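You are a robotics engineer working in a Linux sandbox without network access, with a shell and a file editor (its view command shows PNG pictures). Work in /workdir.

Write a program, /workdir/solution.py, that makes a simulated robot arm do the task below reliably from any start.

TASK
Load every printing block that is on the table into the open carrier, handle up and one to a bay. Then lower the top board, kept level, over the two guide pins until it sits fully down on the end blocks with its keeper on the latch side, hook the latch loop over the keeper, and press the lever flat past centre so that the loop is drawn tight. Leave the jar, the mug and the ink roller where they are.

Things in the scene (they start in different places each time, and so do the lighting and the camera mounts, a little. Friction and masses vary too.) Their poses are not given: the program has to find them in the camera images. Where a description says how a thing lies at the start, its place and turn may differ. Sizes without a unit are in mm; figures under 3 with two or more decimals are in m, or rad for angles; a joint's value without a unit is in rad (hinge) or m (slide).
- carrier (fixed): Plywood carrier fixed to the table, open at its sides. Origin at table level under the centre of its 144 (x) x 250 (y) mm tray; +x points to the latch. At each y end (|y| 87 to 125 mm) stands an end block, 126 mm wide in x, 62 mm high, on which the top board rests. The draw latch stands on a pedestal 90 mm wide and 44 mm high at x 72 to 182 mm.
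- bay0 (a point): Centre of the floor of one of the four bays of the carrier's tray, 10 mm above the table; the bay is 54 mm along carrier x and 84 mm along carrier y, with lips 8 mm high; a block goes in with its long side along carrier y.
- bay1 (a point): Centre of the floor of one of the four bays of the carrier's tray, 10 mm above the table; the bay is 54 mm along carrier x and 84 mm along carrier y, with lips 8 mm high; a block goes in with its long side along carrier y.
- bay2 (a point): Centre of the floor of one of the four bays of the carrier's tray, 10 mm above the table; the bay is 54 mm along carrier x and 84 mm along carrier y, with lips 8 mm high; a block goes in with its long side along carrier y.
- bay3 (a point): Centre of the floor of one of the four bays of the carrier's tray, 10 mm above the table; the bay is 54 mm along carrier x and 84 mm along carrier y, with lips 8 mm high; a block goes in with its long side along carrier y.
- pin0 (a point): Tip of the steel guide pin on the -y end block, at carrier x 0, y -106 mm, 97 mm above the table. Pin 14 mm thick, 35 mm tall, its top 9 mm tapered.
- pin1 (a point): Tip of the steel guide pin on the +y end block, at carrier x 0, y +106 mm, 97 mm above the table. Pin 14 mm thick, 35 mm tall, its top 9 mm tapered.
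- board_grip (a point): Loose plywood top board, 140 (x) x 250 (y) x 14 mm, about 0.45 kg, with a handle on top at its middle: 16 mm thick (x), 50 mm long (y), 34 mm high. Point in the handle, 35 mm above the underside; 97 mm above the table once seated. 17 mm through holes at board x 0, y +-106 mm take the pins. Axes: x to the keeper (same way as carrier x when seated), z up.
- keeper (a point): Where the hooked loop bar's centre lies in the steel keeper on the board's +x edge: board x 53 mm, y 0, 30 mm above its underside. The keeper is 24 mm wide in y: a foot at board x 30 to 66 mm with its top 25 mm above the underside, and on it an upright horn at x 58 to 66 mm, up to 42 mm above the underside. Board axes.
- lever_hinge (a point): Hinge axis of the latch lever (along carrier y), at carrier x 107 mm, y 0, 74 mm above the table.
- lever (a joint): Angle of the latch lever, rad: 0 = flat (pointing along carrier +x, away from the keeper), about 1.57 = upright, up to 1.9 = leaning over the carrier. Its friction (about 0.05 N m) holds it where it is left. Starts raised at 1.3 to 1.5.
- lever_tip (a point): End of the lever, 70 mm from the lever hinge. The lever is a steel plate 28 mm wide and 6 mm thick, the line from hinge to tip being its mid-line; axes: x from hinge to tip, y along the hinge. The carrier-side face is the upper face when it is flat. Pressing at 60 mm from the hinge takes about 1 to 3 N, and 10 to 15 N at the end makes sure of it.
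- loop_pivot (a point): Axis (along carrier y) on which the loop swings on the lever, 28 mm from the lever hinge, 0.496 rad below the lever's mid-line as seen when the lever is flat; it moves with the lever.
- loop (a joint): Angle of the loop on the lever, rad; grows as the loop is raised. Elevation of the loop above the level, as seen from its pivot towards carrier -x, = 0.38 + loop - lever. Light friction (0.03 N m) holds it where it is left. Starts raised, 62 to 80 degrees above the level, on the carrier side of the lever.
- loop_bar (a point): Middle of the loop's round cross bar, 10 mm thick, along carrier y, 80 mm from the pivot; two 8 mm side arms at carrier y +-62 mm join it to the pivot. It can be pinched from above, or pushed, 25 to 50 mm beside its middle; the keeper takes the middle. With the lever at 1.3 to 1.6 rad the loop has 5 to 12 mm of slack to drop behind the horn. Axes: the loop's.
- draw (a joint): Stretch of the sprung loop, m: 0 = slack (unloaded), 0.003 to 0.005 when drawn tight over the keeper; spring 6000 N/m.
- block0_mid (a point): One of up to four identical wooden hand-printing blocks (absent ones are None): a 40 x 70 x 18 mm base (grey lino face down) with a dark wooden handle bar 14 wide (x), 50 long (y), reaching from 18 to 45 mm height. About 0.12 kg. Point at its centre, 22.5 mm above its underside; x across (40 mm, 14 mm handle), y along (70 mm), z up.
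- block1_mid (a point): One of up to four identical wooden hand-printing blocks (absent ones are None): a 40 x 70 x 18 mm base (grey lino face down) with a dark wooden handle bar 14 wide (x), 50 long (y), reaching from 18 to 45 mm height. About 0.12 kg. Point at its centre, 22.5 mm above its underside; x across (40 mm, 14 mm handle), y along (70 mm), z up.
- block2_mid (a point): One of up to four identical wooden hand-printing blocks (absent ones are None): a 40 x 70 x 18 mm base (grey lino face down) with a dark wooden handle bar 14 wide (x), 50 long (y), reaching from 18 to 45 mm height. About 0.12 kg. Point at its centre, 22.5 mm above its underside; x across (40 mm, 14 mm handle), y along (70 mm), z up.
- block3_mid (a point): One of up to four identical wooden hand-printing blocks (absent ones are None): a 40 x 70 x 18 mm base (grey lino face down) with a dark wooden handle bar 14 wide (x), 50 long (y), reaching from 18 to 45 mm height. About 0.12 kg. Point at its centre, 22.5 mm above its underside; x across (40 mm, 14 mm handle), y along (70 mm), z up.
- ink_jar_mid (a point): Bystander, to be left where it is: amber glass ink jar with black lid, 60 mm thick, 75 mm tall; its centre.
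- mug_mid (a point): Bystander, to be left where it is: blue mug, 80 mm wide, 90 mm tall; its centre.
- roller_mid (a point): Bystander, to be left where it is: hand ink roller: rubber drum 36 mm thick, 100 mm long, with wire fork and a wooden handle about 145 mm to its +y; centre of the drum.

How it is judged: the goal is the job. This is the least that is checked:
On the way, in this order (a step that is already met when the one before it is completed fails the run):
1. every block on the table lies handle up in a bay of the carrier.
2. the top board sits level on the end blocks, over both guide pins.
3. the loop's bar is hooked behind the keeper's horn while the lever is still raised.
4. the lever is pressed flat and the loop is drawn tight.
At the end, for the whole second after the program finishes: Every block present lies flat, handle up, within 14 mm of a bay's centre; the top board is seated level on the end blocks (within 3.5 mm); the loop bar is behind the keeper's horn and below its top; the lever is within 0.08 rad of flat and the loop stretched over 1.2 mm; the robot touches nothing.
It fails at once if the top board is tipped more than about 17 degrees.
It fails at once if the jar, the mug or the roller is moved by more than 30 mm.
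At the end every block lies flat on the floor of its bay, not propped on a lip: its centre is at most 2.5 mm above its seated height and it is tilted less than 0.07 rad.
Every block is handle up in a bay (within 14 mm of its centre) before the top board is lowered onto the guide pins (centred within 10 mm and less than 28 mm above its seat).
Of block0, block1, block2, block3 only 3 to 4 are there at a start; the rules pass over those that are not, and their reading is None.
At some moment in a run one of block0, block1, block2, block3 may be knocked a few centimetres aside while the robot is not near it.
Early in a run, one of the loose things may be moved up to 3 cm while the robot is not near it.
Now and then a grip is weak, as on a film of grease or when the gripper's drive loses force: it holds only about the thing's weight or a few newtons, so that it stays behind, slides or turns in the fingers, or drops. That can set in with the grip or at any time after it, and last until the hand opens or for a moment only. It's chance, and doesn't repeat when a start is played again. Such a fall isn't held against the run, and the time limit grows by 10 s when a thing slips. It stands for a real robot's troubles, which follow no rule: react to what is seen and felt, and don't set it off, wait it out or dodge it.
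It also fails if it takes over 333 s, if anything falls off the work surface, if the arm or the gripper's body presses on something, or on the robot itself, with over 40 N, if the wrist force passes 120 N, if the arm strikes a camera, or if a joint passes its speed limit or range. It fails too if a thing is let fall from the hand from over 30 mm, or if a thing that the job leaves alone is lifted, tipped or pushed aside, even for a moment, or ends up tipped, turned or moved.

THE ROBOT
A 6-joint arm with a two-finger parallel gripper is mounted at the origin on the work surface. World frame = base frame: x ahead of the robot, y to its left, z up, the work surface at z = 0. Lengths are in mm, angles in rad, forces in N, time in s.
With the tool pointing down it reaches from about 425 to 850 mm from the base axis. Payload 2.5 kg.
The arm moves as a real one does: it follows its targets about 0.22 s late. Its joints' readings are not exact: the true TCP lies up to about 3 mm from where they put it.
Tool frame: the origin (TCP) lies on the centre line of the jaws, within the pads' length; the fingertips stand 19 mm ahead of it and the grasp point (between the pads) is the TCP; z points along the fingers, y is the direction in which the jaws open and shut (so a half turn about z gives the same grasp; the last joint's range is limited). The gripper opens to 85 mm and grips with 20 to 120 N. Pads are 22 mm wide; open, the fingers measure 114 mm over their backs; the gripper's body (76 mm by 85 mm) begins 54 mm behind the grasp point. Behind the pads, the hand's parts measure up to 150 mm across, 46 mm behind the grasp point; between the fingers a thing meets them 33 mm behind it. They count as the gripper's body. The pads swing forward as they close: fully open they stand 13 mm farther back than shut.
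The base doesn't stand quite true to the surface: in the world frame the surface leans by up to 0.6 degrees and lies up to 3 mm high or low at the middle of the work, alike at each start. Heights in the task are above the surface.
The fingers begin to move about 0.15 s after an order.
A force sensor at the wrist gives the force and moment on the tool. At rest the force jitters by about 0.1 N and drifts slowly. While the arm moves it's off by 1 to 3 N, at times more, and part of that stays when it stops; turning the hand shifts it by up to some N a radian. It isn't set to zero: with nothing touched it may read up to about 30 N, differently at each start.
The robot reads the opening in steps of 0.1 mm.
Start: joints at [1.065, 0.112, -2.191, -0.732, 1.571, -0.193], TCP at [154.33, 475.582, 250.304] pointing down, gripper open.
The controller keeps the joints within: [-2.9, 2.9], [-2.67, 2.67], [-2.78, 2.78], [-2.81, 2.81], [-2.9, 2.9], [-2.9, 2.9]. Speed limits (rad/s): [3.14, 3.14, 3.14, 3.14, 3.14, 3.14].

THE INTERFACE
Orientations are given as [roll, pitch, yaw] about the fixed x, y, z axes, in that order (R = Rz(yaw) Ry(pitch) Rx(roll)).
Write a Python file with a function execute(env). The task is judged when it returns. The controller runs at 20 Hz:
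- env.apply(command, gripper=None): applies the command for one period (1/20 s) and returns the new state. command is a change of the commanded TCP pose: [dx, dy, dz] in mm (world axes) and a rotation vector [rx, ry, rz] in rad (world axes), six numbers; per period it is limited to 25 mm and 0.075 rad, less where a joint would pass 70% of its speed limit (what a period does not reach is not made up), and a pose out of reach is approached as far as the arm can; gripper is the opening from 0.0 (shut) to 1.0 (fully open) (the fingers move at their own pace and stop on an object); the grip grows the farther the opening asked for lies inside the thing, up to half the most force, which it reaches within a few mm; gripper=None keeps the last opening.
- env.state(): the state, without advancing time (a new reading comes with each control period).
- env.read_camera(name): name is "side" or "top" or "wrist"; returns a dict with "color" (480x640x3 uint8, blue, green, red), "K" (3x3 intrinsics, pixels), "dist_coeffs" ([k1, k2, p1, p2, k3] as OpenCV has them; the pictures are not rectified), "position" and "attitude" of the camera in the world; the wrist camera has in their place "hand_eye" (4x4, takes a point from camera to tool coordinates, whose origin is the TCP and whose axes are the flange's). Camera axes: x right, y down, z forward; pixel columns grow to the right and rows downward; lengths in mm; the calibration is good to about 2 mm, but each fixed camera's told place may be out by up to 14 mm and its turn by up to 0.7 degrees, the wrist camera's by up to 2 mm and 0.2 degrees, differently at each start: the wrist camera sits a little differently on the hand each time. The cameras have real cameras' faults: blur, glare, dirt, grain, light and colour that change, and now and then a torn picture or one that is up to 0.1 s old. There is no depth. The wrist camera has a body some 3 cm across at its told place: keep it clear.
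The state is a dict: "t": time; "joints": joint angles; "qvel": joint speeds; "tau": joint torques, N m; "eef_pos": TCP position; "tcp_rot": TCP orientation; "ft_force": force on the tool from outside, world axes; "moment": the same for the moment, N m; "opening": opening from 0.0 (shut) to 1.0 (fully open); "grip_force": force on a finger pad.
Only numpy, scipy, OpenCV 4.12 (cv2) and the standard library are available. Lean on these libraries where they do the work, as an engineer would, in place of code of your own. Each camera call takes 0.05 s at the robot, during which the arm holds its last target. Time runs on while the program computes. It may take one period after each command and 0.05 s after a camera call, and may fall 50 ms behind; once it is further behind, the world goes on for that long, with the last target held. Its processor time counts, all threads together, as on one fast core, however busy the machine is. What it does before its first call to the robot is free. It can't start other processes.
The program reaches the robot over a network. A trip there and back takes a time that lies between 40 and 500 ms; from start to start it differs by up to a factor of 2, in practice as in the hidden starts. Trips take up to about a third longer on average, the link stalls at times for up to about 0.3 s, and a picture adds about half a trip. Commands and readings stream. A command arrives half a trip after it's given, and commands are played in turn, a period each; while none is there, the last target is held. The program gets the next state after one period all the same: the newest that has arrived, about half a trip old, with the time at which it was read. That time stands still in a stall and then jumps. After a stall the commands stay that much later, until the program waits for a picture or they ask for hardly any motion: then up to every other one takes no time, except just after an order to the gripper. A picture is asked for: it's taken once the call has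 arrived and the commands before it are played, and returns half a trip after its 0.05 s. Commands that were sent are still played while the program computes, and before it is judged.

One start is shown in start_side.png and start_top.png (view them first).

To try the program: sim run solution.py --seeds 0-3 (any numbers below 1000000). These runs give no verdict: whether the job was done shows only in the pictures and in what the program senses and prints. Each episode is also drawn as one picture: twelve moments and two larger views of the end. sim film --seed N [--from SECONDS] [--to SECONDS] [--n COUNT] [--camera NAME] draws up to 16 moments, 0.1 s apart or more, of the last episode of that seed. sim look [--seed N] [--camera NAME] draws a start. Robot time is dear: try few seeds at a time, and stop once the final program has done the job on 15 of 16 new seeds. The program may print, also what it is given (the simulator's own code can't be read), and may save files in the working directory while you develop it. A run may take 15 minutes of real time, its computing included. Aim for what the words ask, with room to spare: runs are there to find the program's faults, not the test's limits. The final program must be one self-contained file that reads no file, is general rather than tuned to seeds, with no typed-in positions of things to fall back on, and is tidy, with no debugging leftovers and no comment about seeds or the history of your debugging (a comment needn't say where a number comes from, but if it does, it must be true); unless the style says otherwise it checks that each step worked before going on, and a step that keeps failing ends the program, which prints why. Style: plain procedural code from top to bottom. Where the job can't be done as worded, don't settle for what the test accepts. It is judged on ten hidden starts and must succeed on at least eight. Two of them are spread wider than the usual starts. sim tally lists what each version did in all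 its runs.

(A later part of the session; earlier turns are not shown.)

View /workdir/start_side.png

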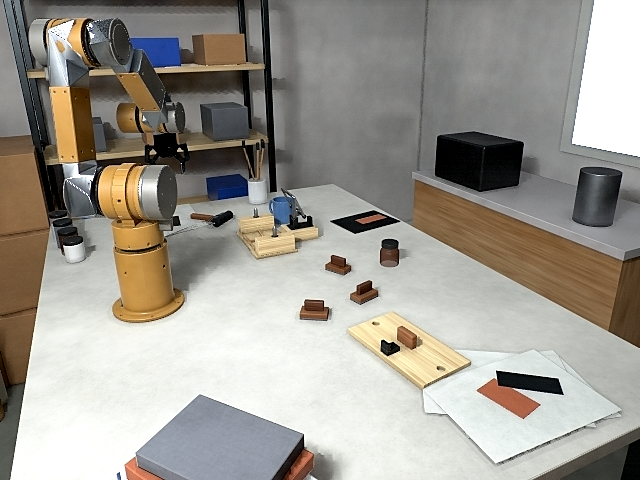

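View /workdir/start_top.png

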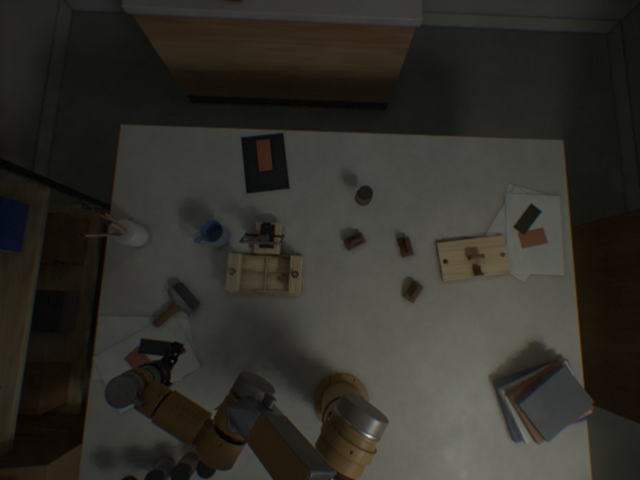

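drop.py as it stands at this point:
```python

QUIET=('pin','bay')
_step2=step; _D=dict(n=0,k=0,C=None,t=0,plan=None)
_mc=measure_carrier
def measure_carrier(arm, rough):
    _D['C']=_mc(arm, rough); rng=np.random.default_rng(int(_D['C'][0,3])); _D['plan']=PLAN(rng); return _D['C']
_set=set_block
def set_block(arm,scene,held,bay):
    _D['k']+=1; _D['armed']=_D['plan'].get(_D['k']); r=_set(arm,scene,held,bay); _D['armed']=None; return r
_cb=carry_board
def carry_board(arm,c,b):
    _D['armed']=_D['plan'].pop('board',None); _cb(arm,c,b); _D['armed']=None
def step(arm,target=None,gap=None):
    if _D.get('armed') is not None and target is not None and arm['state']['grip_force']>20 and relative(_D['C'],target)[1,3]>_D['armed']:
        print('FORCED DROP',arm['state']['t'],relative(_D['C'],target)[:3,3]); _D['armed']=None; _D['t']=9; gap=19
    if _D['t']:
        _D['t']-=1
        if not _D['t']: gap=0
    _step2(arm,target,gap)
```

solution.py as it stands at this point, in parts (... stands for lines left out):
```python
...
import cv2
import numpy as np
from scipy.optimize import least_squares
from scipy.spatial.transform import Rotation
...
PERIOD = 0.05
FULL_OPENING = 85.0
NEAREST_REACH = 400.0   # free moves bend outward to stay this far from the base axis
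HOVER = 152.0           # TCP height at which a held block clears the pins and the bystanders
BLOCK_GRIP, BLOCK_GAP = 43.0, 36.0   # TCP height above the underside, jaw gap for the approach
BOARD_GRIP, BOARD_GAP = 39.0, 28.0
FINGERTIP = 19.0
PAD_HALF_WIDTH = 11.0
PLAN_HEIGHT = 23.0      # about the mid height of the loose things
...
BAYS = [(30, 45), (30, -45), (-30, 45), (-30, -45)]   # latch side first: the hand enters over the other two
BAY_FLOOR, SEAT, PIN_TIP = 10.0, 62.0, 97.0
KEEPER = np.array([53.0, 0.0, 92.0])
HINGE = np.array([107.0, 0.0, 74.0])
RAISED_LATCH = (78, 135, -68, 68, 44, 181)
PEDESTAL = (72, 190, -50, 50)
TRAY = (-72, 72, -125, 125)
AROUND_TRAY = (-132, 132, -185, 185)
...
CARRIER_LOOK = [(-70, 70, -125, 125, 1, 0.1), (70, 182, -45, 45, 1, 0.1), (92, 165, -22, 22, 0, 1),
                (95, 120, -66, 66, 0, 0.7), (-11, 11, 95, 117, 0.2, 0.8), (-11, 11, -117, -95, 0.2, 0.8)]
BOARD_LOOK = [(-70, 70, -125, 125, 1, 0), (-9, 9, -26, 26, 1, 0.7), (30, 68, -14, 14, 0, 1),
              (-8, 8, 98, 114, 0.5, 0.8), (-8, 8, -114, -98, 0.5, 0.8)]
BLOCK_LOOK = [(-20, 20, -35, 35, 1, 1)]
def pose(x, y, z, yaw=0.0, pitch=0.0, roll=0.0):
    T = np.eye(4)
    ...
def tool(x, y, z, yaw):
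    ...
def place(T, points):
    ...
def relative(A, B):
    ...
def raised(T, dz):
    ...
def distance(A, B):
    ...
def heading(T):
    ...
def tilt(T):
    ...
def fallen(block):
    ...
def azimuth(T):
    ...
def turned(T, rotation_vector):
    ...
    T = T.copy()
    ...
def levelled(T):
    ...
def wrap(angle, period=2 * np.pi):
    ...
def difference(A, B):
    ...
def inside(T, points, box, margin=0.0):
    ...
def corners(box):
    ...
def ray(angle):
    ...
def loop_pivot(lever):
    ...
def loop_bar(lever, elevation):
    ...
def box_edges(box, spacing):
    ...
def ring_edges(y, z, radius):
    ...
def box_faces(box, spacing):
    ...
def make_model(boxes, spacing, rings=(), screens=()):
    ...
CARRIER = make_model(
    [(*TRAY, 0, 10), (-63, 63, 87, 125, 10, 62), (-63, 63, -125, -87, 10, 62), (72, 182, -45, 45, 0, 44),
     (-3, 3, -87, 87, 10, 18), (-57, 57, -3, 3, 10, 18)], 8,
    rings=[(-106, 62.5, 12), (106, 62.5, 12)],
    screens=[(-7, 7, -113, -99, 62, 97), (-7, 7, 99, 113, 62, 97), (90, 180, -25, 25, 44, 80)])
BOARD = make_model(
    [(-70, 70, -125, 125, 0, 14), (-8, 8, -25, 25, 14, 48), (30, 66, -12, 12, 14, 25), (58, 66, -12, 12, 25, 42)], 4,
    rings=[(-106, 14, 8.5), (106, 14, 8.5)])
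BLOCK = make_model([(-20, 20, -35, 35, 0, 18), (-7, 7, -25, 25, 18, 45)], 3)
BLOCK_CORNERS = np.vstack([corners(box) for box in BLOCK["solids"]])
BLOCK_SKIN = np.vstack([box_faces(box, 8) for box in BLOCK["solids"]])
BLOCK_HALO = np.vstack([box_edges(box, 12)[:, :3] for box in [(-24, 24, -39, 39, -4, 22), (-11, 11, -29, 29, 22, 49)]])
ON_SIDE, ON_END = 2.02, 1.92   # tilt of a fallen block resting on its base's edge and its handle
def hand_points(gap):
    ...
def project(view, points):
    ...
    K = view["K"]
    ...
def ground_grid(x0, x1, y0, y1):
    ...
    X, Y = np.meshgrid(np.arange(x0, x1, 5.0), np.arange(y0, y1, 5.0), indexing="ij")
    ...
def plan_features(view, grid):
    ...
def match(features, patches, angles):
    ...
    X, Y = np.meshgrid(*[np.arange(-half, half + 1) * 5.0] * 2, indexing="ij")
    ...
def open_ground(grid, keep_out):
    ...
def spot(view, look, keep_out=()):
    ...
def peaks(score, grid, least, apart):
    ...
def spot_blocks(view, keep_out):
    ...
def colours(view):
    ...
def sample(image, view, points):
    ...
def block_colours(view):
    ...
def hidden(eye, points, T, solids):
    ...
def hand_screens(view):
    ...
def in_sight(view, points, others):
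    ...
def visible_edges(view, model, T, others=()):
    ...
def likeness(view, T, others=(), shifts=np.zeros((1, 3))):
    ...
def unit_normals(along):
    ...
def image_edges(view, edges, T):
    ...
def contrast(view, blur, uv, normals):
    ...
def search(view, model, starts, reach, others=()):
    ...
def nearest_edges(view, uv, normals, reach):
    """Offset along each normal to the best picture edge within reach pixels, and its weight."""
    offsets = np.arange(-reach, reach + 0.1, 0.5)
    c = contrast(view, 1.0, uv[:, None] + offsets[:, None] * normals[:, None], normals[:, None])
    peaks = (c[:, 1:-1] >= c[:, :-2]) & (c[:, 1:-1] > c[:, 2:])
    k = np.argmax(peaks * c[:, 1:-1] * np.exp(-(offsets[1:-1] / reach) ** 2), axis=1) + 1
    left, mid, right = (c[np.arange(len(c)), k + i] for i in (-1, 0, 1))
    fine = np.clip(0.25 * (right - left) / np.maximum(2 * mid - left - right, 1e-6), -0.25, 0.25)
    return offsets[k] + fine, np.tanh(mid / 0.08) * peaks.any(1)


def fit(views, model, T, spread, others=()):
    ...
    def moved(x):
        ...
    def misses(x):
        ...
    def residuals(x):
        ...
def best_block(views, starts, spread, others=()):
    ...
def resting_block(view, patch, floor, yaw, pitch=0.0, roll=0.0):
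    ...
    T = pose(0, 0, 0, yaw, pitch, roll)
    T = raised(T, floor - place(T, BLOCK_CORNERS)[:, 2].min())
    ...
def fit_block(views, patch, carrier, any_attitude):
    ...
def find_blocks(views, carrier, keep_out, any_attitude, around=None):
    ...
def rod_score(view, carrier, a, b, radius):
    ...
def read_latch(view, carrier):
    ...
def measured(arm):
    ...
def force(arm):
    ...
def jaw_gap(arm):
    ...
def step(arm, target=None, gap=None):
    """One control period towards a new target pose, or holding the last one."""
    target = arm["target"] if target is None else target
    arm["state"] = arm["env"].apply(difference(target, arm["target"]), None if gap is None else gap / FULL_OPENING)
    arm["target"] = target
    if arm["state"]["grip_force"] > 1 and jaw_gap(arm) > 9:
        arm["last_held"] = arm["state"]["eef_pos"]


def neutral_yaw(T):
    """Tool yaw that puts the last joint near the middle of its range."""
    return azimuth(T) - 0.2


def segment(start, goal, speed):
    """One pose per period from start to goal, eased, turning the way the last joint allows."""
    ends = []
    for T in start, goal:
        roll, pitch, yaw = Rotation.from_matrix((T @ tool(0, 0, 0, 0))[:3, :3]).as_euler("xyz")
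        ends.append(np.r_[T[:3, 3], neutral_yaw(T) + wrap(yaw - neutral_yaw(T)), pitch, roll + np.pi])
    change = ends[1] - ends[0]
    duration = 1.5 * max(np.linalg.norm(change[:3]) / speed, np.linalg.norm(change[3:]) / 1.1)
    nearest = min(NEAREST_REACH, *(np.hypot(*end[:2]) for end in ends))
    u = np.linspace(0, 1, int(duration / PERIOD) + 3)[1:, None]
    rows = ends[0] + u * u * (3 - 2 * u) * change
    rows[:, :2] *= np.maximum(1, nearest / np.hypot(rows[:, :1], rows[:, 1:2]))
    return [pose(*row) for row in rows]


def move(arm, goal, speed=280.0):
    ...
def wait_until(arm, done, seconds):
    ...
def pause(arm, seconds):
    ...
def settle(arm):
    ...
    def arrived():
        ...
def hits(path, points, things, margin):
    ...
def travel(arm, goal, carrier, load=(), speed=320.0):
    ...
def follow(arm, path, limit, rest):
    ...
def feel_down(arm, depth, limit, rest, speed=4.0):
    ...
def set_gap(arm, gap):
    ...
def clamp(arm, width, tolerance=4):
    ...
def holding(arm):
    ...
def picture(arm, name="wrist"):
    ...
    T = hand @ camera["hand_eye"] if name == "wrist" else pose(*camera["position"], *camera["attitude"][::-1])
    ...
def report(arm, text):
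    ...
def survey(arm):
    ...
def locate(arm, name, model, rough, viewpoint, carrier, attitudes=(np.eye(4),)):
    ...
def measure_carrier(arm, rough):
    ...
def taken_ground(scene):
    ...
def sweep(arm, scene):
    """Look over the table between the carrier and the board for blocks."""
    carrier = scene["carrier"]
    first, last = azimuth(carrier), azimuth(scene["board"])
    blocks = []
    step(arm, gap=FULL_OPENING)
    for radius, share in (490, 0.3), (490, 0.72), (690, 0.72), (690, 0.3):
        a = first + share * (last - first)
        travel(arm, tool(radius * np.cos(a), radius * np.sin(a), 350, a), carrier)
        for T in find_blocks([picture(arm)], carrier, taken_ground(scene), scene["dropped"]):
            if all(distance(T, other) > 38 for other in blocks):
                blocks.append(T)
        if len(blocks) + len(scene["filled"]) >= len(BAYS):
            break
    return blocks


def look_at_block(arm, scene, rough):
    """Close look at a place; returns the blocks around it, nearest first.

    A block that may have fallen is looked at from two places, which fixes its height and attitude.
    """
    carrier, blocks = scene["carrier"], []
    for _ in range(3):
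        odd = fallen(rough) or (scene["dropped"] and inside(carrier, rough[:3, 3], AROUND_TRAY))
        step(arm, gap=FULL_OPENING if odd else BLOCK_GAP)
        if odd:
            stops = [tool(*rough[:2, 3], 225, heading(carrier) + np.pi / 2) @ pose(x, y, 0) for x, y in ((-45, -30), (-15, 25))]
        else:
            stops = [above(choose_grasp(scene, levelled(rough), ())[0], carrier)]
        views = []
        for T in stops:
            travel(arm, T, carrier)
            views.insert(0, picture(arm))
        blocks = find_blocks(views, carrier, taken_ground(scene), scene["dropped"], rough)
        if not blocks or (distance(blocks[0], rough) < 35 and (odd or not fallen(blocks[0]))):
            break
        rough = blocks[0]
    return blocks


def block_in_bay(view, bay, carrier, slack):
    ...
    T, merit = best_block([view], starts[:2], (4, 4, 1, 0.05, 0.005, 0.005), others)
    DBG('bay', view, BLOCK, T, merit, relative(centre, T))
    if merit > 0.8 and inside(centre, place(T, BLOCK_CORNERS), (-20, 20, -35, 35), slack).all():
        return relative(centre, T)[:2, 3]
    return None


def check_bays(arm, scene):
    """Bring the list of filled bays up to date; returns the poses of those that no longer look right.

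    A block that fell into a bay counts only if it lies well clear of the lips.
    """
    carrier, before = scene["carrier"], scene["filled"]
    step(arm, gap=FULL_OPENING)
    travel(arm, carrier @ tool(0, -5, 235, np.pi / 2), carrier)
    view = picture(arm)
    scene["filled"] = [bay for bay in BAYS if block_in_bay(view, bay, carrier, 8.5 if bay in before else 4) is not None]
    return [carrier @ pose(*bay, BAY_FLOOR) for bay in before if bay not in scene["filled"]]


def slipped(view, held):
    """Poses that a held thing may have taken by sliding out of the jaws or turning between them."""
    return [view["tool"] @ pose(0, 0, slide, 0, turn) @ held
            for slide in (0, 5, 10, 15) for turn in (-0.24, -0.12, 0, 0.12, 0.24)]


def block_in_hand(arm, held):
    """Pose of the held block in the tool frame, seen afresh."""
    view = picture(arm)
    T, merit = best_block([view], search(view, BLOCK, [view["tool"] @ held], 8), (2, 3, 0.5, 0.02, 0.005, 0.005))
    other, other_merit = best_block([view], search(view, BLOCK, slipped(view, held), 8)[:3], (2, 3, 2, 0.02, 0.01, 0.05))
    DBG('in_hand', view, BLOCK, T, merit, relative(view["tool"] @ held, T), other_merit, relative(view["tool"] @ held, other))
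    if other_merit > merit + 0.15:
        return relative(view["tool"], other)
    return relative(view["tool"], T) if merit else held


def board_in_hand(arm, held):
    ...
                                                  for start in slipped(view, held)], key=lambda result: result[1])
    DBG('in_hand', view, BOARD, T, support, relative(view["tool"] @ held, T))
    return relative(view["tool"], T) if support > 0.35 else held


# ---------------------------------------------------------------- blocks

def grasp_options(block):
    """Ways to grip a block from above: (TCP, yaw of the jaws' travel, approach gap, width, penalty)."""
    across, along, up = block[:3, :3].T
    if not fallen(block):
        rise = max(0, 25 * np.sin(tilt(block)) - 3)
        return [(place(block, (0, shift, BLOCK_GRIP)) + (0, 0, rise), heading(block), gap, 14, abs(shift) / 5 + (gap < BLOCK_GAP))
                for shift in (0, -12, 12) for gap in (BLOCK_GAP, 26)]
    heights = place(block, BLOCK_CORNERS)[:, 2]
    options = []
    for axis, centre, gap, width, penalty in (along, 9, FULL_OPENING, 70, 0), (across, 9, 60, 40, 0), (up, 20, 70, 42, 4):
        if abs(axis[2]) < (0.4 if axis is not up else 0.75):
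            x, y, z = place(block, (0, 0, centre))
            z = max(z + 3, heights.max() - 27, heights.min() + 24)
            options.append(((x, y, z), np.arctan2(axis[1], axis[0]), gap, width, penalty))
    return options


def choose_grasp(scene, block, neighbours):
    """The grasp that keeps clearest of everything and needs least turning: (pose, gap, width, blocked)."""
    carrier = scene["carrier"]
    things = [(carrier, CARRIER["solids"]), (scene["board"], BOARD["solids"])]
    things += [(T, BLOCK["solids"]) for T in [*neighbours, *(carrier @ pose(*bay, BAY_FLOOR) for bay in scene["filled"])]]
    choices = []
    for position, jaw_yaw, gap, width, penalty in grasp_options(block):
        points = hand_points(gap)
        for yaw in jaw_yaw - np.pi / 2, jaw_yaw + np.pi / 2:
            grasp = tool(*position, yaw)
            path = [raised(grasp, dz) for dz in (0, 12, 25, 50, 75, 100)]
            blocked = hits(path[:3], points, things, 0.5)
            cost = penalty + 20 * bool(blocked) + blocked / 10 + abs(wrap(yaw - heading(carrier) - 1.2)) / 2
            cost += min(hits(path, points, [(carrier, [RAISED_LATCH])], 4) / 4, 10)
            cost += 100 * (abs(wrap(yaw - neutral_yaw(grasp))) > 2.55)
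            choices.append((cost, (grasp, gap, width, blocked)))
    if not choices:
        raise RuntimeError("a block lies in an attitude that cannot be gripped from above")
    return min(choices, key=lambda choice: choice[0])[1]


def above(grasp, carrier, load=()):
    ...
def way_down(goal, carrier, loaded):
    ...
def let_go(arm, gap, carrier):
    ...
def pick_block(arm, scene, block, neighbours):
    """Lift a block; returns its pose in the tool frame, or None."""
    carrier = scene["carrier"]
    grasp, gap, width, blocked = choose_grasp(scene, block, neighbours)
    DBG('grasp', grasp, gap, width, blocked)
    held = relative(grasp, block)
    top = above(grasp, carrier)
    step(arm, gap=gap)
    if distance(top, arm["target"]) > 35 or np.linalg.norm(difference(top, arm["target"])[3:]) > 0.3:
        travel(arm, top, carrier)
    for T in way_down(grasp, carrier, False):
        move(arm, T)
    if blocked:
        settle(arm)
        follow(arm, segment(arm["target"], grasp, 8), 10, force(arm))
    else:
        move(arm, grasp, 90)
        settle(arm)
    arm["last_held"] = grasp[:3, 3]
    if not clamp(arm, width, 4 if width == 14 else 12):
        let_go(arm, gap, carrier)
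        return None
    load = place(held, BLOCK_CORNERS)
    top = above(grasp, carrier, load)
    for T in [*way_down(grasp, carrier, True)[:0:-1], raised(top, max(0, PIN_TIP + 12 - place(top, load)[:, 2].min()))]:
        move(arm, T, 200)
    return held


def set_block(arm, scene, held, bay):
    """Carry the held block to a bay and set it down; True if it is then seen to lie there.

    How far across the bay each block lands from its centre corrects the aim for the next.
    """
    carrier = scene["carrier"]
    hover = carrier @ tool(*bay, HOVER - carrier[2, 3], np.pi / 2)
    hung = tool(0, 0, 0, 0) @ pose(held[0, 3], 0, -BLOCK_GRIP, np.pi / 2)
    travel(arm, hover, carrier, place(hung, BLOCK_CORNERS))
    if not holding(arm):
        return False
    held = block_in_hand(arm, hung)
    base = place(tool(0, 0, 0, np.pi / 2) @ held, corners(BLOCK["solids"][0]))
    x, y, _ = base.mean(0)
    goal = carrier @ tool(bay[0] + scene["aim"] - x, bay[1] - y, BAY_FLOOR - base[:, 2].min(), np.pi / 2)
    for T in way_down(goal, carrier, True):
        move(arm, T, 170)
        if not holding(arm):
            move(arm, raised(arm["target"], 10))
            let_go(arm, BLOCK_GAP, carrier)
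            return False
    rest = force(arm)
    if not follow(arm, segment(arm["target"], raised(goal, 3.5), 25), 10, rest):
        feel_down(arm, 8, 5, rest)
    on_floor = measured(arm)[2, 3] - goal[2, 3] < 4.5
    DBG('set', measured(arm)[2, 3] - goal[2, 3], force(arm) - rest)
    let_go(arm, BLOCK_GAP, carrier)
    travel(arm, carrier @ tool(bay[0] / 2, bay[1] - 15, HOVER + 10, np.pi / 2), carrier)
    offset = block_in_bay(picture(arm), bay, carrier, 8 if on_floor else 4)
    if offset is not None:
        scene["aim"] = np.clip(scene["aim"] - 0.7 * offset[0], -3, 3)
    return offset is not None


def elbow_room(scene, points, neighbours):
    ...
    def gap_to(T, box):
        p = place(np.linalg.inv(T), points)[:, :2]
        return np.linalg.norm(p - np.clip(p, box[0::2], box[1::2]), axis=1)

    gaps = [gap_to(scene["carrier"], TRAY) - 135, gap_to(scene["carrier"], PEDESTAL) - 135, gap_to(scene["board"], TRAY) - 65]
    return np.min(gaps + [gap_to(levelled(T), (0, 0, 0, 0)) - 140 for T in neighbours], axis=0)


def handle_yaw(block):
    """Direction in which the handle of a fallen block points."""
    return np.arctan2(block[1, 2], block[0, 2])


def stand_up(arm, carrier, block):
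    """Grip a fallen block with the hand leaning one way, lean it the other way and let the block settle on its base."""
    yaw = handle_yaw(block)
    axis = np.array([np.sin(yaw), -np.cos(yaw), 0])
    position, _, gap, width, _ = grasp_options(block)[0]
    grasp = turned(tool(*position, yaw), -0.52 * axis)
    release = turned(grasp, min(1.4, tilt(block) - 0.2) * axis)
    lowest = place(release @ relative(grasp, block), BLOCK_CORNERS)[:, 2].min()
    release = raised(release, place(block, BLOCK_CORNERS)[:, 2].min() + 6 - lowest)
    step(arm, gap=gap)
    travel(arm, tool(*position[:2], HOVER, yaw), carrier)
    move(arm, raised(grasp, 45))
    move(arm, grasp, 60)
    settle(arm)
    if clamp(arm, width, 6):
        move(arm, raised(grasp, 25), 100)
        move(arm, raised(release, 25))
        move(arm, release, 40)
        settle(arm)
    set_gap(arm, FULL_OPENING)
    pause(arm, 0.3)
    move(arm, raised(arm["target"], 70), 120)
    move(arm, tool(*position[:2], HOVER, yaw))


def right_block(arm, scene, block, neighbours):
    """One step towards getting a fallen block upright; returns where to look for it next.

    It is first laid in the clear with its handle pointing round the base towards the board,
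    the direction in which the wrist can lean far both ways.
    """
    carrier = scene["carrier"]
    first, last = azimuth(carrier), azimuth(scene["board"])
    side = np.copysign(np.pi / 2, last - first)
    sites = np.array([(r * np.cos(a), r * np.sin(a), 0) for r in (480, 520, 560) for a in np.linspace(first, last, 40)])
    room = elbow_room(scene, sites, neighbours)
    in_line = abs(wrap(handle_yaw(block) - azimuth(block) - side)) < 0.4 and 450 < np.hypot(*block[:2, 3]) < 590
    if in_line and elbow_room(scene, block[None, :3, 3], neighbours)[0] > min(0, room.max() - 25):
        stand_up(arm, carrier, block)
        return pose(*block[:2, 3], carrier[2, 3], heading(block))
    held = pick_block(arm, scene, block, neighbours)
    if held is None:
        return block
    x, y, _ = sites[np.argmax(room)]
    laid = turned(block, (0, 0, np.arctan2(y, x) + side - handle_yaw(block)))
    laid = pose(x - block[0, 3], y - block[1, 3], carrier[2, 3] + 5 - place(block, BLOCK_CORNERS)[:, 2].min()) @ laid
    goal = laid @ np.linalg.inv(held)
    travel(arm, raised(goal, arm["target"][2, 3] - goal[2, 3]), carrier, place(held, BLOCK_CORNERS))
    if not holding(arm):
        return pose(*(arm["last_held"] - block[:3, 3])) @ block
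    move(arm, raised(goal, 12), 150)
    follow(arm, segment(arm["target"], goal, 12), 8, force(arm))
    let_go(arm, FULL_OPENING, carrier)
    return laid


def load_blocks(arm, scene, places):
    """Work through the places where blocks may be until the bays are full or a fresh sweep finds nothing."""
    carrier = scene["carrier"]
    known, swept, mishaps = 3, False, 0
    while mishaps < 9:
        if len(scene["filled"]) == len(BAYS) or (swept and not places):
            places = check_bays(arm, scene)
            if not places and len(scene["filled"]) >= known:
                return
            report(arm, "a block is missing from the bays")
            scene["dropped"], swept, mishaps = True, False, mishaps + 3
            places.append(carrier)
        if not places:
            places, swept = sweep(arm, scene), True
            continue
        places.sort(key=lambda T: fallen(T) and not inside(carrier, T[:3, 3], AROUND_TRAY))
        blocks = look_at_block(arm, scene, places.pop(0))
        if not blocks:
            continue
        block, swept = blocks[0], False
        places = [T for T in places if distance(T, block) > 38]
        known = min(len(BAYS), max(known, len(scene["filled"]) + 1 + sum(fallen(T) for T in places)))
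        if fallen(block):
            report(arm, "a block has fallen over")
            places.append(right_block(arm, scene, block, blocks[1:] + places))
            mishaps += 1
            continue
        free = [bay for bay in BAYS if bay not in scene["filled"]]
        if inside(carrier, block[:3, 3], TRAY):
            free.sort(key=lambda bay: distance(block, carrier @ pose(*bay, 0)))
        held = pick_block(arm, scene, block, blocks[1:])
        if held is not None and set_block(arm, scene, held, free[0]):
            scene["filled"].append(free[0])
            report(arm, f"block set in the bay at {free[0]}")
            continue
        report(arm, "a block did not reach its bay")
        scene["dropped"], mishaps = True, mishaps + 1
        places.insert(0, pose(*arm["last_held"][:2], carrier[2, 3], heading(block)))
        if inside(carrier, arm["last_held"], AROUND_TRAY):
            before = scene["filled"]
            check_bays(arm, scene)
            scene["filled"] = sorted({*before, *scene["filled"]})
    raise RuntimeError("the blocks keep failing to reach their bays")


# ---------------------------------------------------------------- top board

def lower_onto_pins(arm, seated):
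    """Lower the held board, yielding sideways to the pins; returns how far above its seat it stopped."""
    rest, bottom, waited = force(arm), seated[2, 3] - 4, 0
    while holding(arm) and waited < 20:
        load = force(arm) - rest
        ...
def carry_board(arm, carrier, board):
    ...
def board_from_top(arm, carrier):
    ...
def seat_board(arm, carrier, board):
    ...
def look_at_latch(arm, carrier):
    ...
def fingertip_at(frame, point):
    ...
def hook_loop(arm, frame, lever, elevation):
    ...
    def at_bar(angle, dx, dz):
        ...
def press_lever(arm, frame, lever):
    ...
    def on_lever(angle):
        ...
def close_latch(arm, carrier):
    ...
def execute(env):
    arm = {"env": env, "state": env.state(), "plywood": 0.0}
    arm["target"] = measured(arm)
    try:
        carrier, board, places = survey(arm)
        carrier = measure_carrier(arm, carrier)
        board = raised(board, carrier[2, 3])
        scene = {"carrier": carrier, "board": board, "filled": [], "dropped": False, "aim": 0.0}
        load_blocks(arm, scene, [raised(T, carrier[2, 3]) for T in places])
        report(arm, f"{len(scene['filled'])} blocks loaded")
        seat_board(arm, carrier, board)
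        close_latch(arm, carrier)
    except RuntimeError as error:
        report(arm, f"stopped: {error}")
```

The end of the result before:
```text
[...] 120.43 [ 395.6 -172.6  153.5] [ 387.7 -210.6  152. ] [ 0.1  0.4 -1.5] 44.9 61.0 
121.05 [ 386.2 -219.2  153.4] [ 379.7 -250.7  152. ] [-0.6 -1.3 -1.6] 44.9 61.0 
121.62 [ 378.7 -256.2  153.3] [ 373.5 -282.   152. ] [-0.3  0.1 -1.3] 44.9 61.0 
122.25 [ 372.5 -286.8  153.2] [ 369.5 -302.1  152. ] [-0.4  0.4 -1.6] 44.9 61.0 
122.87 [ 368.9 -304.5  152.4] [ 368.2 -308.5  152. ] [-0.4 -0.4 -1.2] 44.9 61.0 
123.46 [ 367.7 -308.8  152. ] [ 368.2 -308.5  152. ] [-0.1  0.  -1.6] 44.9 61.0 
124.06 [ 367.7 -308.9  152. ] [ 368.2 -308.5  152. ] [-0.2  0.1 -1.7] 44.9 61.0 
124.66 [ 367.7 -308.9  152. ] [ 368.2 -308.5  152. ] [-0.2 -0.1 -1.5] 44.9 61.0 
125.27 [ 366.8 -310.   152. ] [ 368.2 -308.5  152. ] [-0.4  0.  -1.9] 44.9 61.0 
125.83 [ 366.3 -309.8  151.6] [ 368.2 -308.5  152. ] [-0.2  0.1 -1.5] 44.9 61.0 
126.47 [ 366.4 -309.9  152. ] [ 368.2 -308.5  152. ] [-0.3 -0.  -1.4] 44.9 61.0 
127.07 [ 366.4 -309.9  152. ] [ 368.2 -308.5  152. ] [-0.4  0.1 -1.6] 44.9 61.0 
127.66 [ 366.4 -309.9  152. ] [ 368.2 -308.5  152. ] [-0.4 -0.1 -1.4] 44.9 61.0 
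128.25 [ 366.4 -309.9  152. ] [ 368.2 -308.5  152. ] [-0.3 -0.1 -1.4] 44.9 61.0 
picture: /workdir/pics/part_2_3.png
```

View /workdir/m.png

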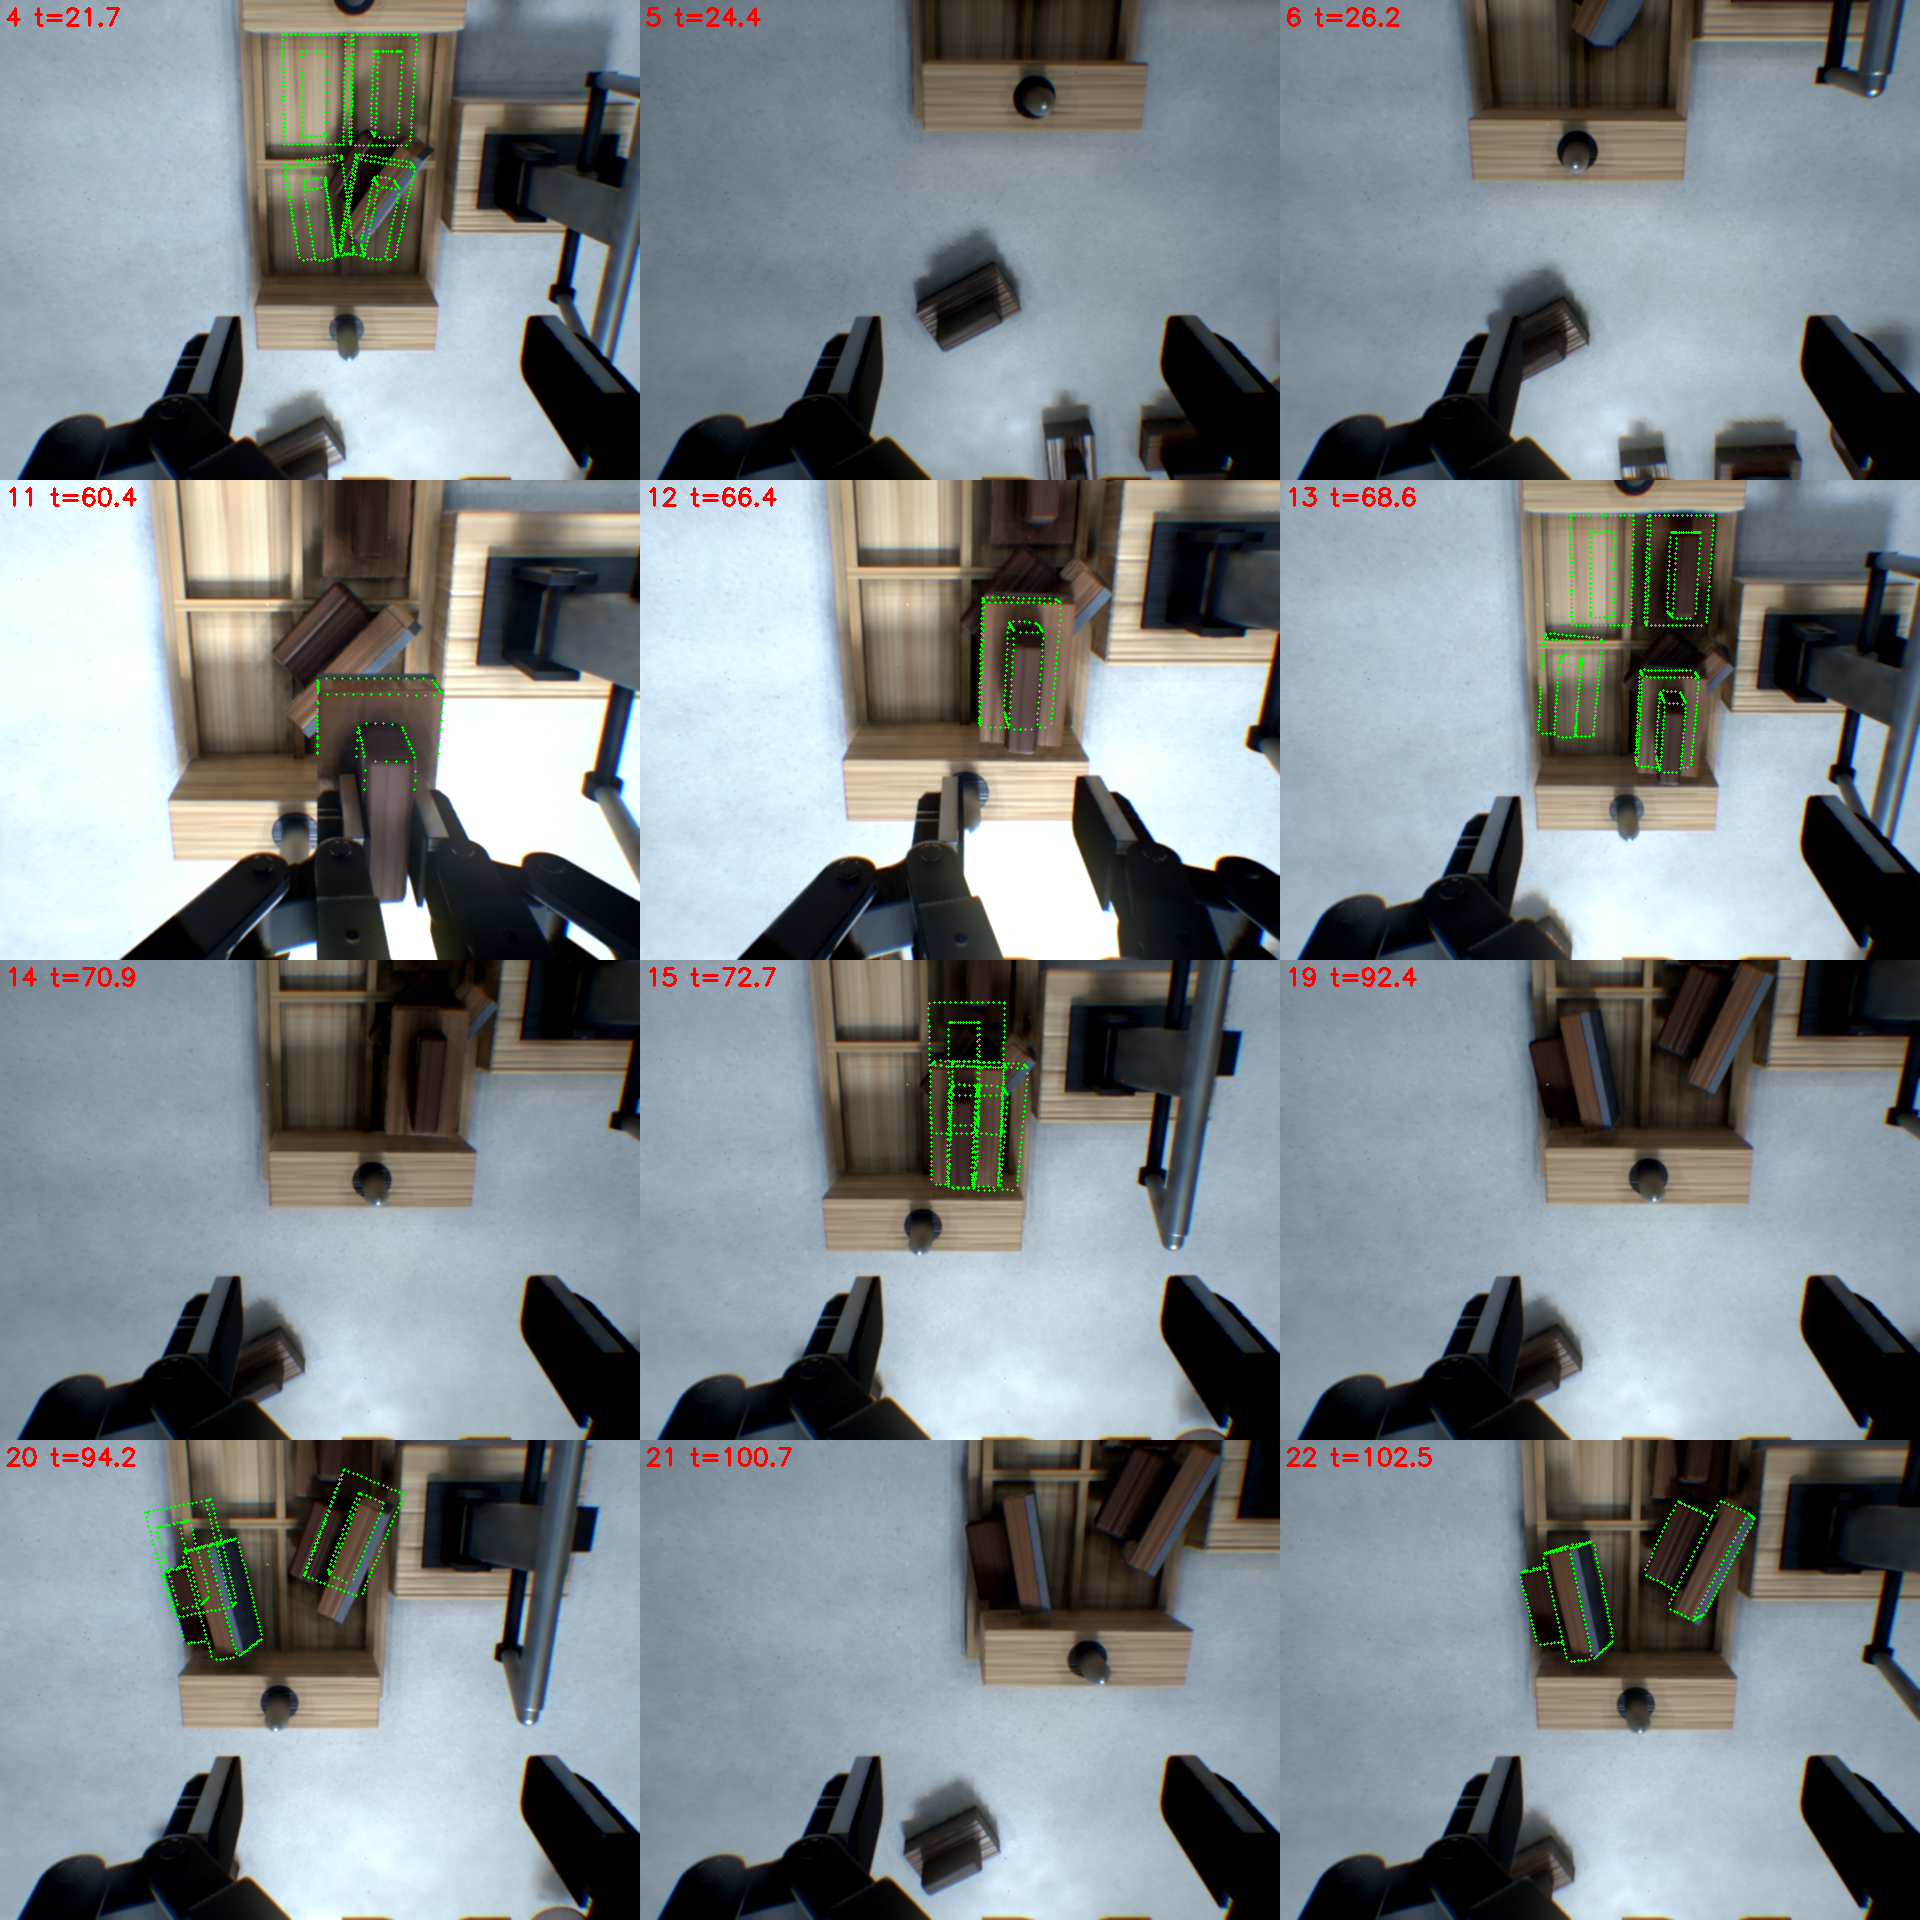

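```bash
cd /workdir; python3 - <<'E'
s=open('solution.py').read()
def rep(a,b):
    global s
    assert a in s,a
    s=s.replace(a,b)
def between(a,b,new):
    global s
    i=s.index(a);j=s.index(b,i) if b else len(s);s=s[:i]+new+s[j:]
rep('''    """One control period towards a new target pose, or holding the last one."""''','''    """One control period towards a new target pose, or holding the last one.

    Also keeps track of where a held thing would land: under the hand, a fall's time after the grip ended.
    """''')
rep('''        arm["last_held"] = arm["state"]["eef_pos"]
''','''        arm["held_until"] = arm["state"]["t"]
    if arm["state"]["t"] < arm["held_until"] + 0.25:
        arm["landing"] = np.array(arm["state"]["eef_pos"])
''')
s=s.replace('arm["last_held"]','arm["landing"]')
rep('"plywood": 0.0}','"plywood": 0.0, "held_until": -np.inf}')
rep("((-45, -30), (-15, 25))","((-25, -25), (5, 25))")
between("def check_bays(","def slipped(",'''def check_bays(arm, scene):
    """Bring the list of filled bays up to date; returns the places in the tray where a block lies amiss.

    A block that fell into a bay counts only if it lies well clear of the lips.
    """
    carrier, before = scene["carrier"], scene["filled"]
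    step(arm, gap=FULL_OPENING)
    travel(arm, carrier @ tool(0, -5, 235, np.pi / 2), carrier)
    view = picture(arm)
    scene["filled"] = [bay for bay in BAYS if block_in_bay(view, bay, carrier, 8.5 if bay in before else 4) is not None]
    amiss = []
    for x, y in BAYS:
        points = place(carrier, box_faces((x - 20, x + 20, y - 34, y + 34, 20, 25), 5))
        cover = sample(sum(block_colours(view)), view, points[None])[0] > 0.9
        DBG('cover', x, y, cover.mean())
        if (x, y) not in scene["filled"] and cover.mean() > 0.2:
            amiss.append(pose(*points[cover, :2].mean(0), carrier[2, 3]))
    return amiss


''')
rep('''    T, merit = best_block([view], search(view, BLOCK, [view["tool"] @ held], 8), (2, 3, 0.5, 0.02, 0.005, 0.005))
''','''    starts = [view["tool"] @ held @ pose(0, shift, 0) for shift in (-4, 0, 4)]
    T, merit = best_block([view], starts, (0.5, 2, 0.5, 0.02, 0.005, 0.005))
''')
rep("def choose_grasp(scene, block, neighbours):\n    \"\"\"The grasp that keeps clearest of everything and needs least turning: (pose, gap, width, blocked).\"\"\"\n    carrier = scene[\"carrier\"]\n",
"def choose_grasp(scene, block, neighbours):\n    \"\"\"The grasp that keeps clearest of everything and suits the set-down: (pose, gap, width, blocked).\"\"\"\n    carrier = scene[\"carrier\"]\n    handy = handle_yaw(block) - towards_board(scene) if fallen(block) else heading(carrier) + 1.2\n")
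rep("abs(wrap(yaw - heading(carrier) - 1.2)) / 2","abs(wrap(yaw - handy)) / 2")
between("def handle_yaw(","def stand_up(","")
rep("def grasp_options(",'''def handle_yaw(block):
    """Direction in which the handle of a fallen block points."""
    return np.arctan2(block[1, 2], block[0, 2])


def towards_board(scene):
    """Quarter turn from the outward direction to the way round the base from the carrier to the board."""
    return np.copysign(np.pi / 2, azimuth(scene["board"]) - azimuth(scene["carrier"]))


def grasp_options(''')
rep('''    first, last = azimuth(carrier), azimuth(scene["board"])
    side = np.copysign(np.pi / 2, last - first)
    sites = np.array([(r * np.cos(a), r * np.sin(a), 0) for r in (480, 520, 560) for a in np.linspace(first, last, 40)])
''','''    side, between = towards_board(scene), np.linspace(azimuth(carrier), azimuth(scene["board"]), 40)
    sites = np.array([(r * np.cos(a), r * np.sin(a), 0) for r in (480, 520, 560) for a in between])
''')
rep('''    goal = laid @ np.linalg.inv(held)
''','''    if wound_up(laid @ np.linalg.inv(held)):
        laid = turned(laid, (0, 0, np.pi))
    goal = laid @ np.linalg.inv(held)
''')
rep("100 * (abs(wrap(yaw - neutral_yaw(grasp))) > 2.55)","100 * wound_up(grasp)")
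rep("def segment(",'''def wound_up(T):
    """Whether a tool pose takes the last joint close to its limit."""
    return abs(wrap(heading(T) - neutral_yaw(T))) > 2.55


def segment(''')
between("def load_blocks(","# ---------------------------------------------------------------- top board",'''def load_blocks(arm, scene, places):
    """Work through the places where blocks may be until the bays are full or a fresh sweep finds nothing."""
    carrier = scene["carrier"]
    known, mishaps, swept, tray_clear = 3, 0, False, True
    while mishaps < 9:
        finished = len(scene["filled"]) == len(BAYS) or (swept and not places)
        if finished or not tray_clear:
            amiss = check_bays(arm, scene)
            tray_clear = not amiss
            if finished and tray_clear and len(scene["filled"]) >= known:
                return
            if finished:
                report(arm, "a block is missing from the bays")
                scene["dropped"], swept, mishaps = True, False, mishaps + 2
            places = amiss[:1] + [T for T in places if not inside(carrier, T[:3, 3], (-60, 60, -87, 87))]
        if not places:
            places, swept = sweep(arm, scene), True
            continue
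        places.sort(key=lambda T: fallen(T) and not inside(carrier, T[:3, 3], AROUND_TRAY))
        blocks = look_at_block(arm, scene, places.pop(0))
        if not blocks or not (tray_clear or inside(carrier, blocks[0][:3, 3], TRAY)):
            mishaps += not tray_clear
            continue
        block, swept = blocks[0], False
        places = [T for T in places if distance(T, block) > 38]
        known = min(len(BAYS), max(known, len(scene["filled"]) + 1))
        if fallen(block):
            report(arm, "a block has fallen over")
            places.append(right_block(arm, scene, block, blocks[1:] + places))
            mishaps += 1
            continue
        free = [bay for bay in BAYS if bay not in scene["filled"]]
        if inside(carrier, block[:3, 3], TRAY):
            free.sort(key=lambda bay: distance(block, carrier @ pose(*bay, 0)))
        held = pick_block(arm, scene, block, blocks[1:])
        if held is not None and set_block(arm, scene, held, free[0]):
            scene["filled"].append(free[0])
            report(arm, f"block set in the bay at {free[0]}")
            continue
        report(arm, "a block did not reach its bay")
        scene["dropped"], mishaps = True, mishaps + 1
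        tray_clear = not inside(carrier, arm["landing"], AROUND_TRAY, 40)
        places.insert(0, pose(*arm["landing"][:2], carrier[2, 3], heading(block)))
    raise RuntimeError("the blocks keep failing to reach their bays")


''')
rep('"aim": 0.0','"aim": -1.5')
rep("-3, 3)\n    return offset","-4, 4)\n    return offset")
open('solution.py','w').write(s)
E
sed -i "s/QUIET=('pin','bay')/QUIET=('pin',)/" drop.py
(cat solution.py dbg.py drop.py; echo "PLAN=lambda r:{1:r.uniform(-150,-40),'board':r.uniform(-380,-300)}") > dev.py; time sim run dev.py --seeds 3,7
```

```text
seed 3: stopped at 47.48 s: the force at the wrist passed 120 N (47.48 s, 7.23 s of it while the program computed)
  peaks (forces smoothed over 0.04 s; joint_speed as a share of its limit): {'wrist_N': 120.79, 'joint_speed': 0.31}
  printed:
       6.0 carrier [1] [433.56 202.98   4.6    2.5    0.01  -0.03] 0.71
       8.0 carrier [2] [433.74 203.44   4.78   2.4   -0.05  -0.08] 0.67
       13.3 found [3] [ 651.61 -228.     -0.48   68.26   -0.06   -0.03] 1.51
       13.3 found [3] [ 551.36 -243.22    2.07   27.71    0.14    0.03] 1.66
       13.3 grasp  [ 551.47 -243.19   45.07  -62.29    0.   -180.  ] 36.0 14 0
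    FORCED DROP 21.7417 [  6.58 -99.97 147.22]
      23.5 s  a block did not reach its bay
       25.5 bay [4] [453.47 256.99  15.     2.54  -0.01   0.02] 0.0 [-8.04  7.68  0.22  0.15 -0.01  0.02]
       25.5 bay [4] [457.39 173.83  14.74   2.1   -0.02  -0.  ] 0.92 [-7.61 14.43 -0.04 -0.3  -0.02 -0.  ]
       25.5 bay [4] [413.68 253.37  14.34   2.7    0.03  -0.  ] 0.0 [12.05  5.73 -0.44  0.31  0.03 -0.  ]
       25.5 bay [4] [392.92 172.31  14.91   2.43   0.06   0.02] 0.0 [-12.08  15.6    0.14   0.03   0.06   0.02]
       25.5 cover  30 45 0.01
       25.5 cover  30 -45 0.52
       25.5 cover  -30 45 0.0
       25.5 cover  -30 -45 0.0
       33.5 bay [7] [453.47 256.76  14.91   2.53  -0.01   0.03] 0.0 [-8.05  7.45  0.13  0.13 -0.01  0.03]
       33.5 bay [7] [457.59 173.46  14.77   1.74  -0.02  -0.01] 0.9 [-7.42 14.05 -0.   -0.66 -0.02 -0.01]
       33.5 bay [7] [413.68 253.45  14.31   2.81   0.05   0.  ] 0.0 [12.05  5.81 -0.46  0.41  0.05  0.  ]
       33.5 bay [7] [392.83 172.3   14.91   2.3    0.07   0.02] 0.0 [-12.18  15.6    0.13  -0.1    0.07   0.02]
       33.5 cover  30 45 0.01
       33.5 cover  30 -45 0.53
       33.5 cover  -30 45 0.0
       33.5 cover  -30 -45 0.0
       37.1 found [9] [458.21 179.24  18.92 154.15   9.31  -2.8 ] 1.17
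       37.1 grasp  [445.9  169.56  61.95  64.15   0.   180.  ] 26 14 0
seed 7: ran (37.76 s, 3.48 s of it while the program computed)
  peaks (forces smoothed over 0.04 s; joint_speed as a share of its limit): {'wrist_N': 7.78, 'joint_speed': 0.3}
  printed:
       6.5 carrier [1] [500.73 187.32   3.65   3.05  -0.04  -0.07] 0.67
       8.6 carrier [2] [500.74 187.75   3.78   2.99  -0.07  -0.12] 0.61
       12.1 found [3] [646.07 -99.41   0.36  19.06  -0.02   0.01] 1.33
       12.1 grasp  [646.06 -99.42  43.36 109.06   0.   180.  ] 36.0 14 0
    FORCED DROP 17.6917 [  9.   -85.   148.22]
      19.4 s  a block did not reach its bay
       21.5 bay [4] [519.85 241.63  13.82   3.27   0.02   0.01] 0.0 [-8.1   7.81  0.04  0.28  0.02  0.01]
       21.5 bay [4] [520.07 156.75  13.77  -7.15   0.03   0.  ] 0.0 [-12.31  13.03  -0.02 -10.14   0.03   0.  ]
       21.5 bay [4] [474.9  237.54  13.56   2.85   0.03  -0.  ] 0.0 [ 6.8   6.07 -0.22 -0.14  0.03 -0.  ]
       21.5 bay [4] [461.5  155.63  13.77  -2.14  -0.01  -0.02] 0.0 [-10.86  14.97  -0.01  -5.13  -0.01  -0.02]
       21.5 cover  30 45 0.12
       21.5 cover  30 -45 0.37
       21.5 cover  -30 45 0.0
       21.5 cover  -30 -45 0.0
       25.4 found [6] [ 539.25  170.36   30.97  -28.82   65.29 -174.87] 1.38
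      25.4 s  a block has fallen over
       25.4 grasp  [532.51 175.    30.22 146.52   0.   180.  ] 85.0 70 3
      36.2 s  stopped: the arm cannot reach [527. 175.  55.]
    saved d/r_42797
seed 3 drawn, picture: /workdir/pics/film_16_3.png
seed 7 drawn, picture: /workdir/pics/film_16_7.png
2 run

real	0m41.615s
user	0m0.025s
sys	0m0.004s
```

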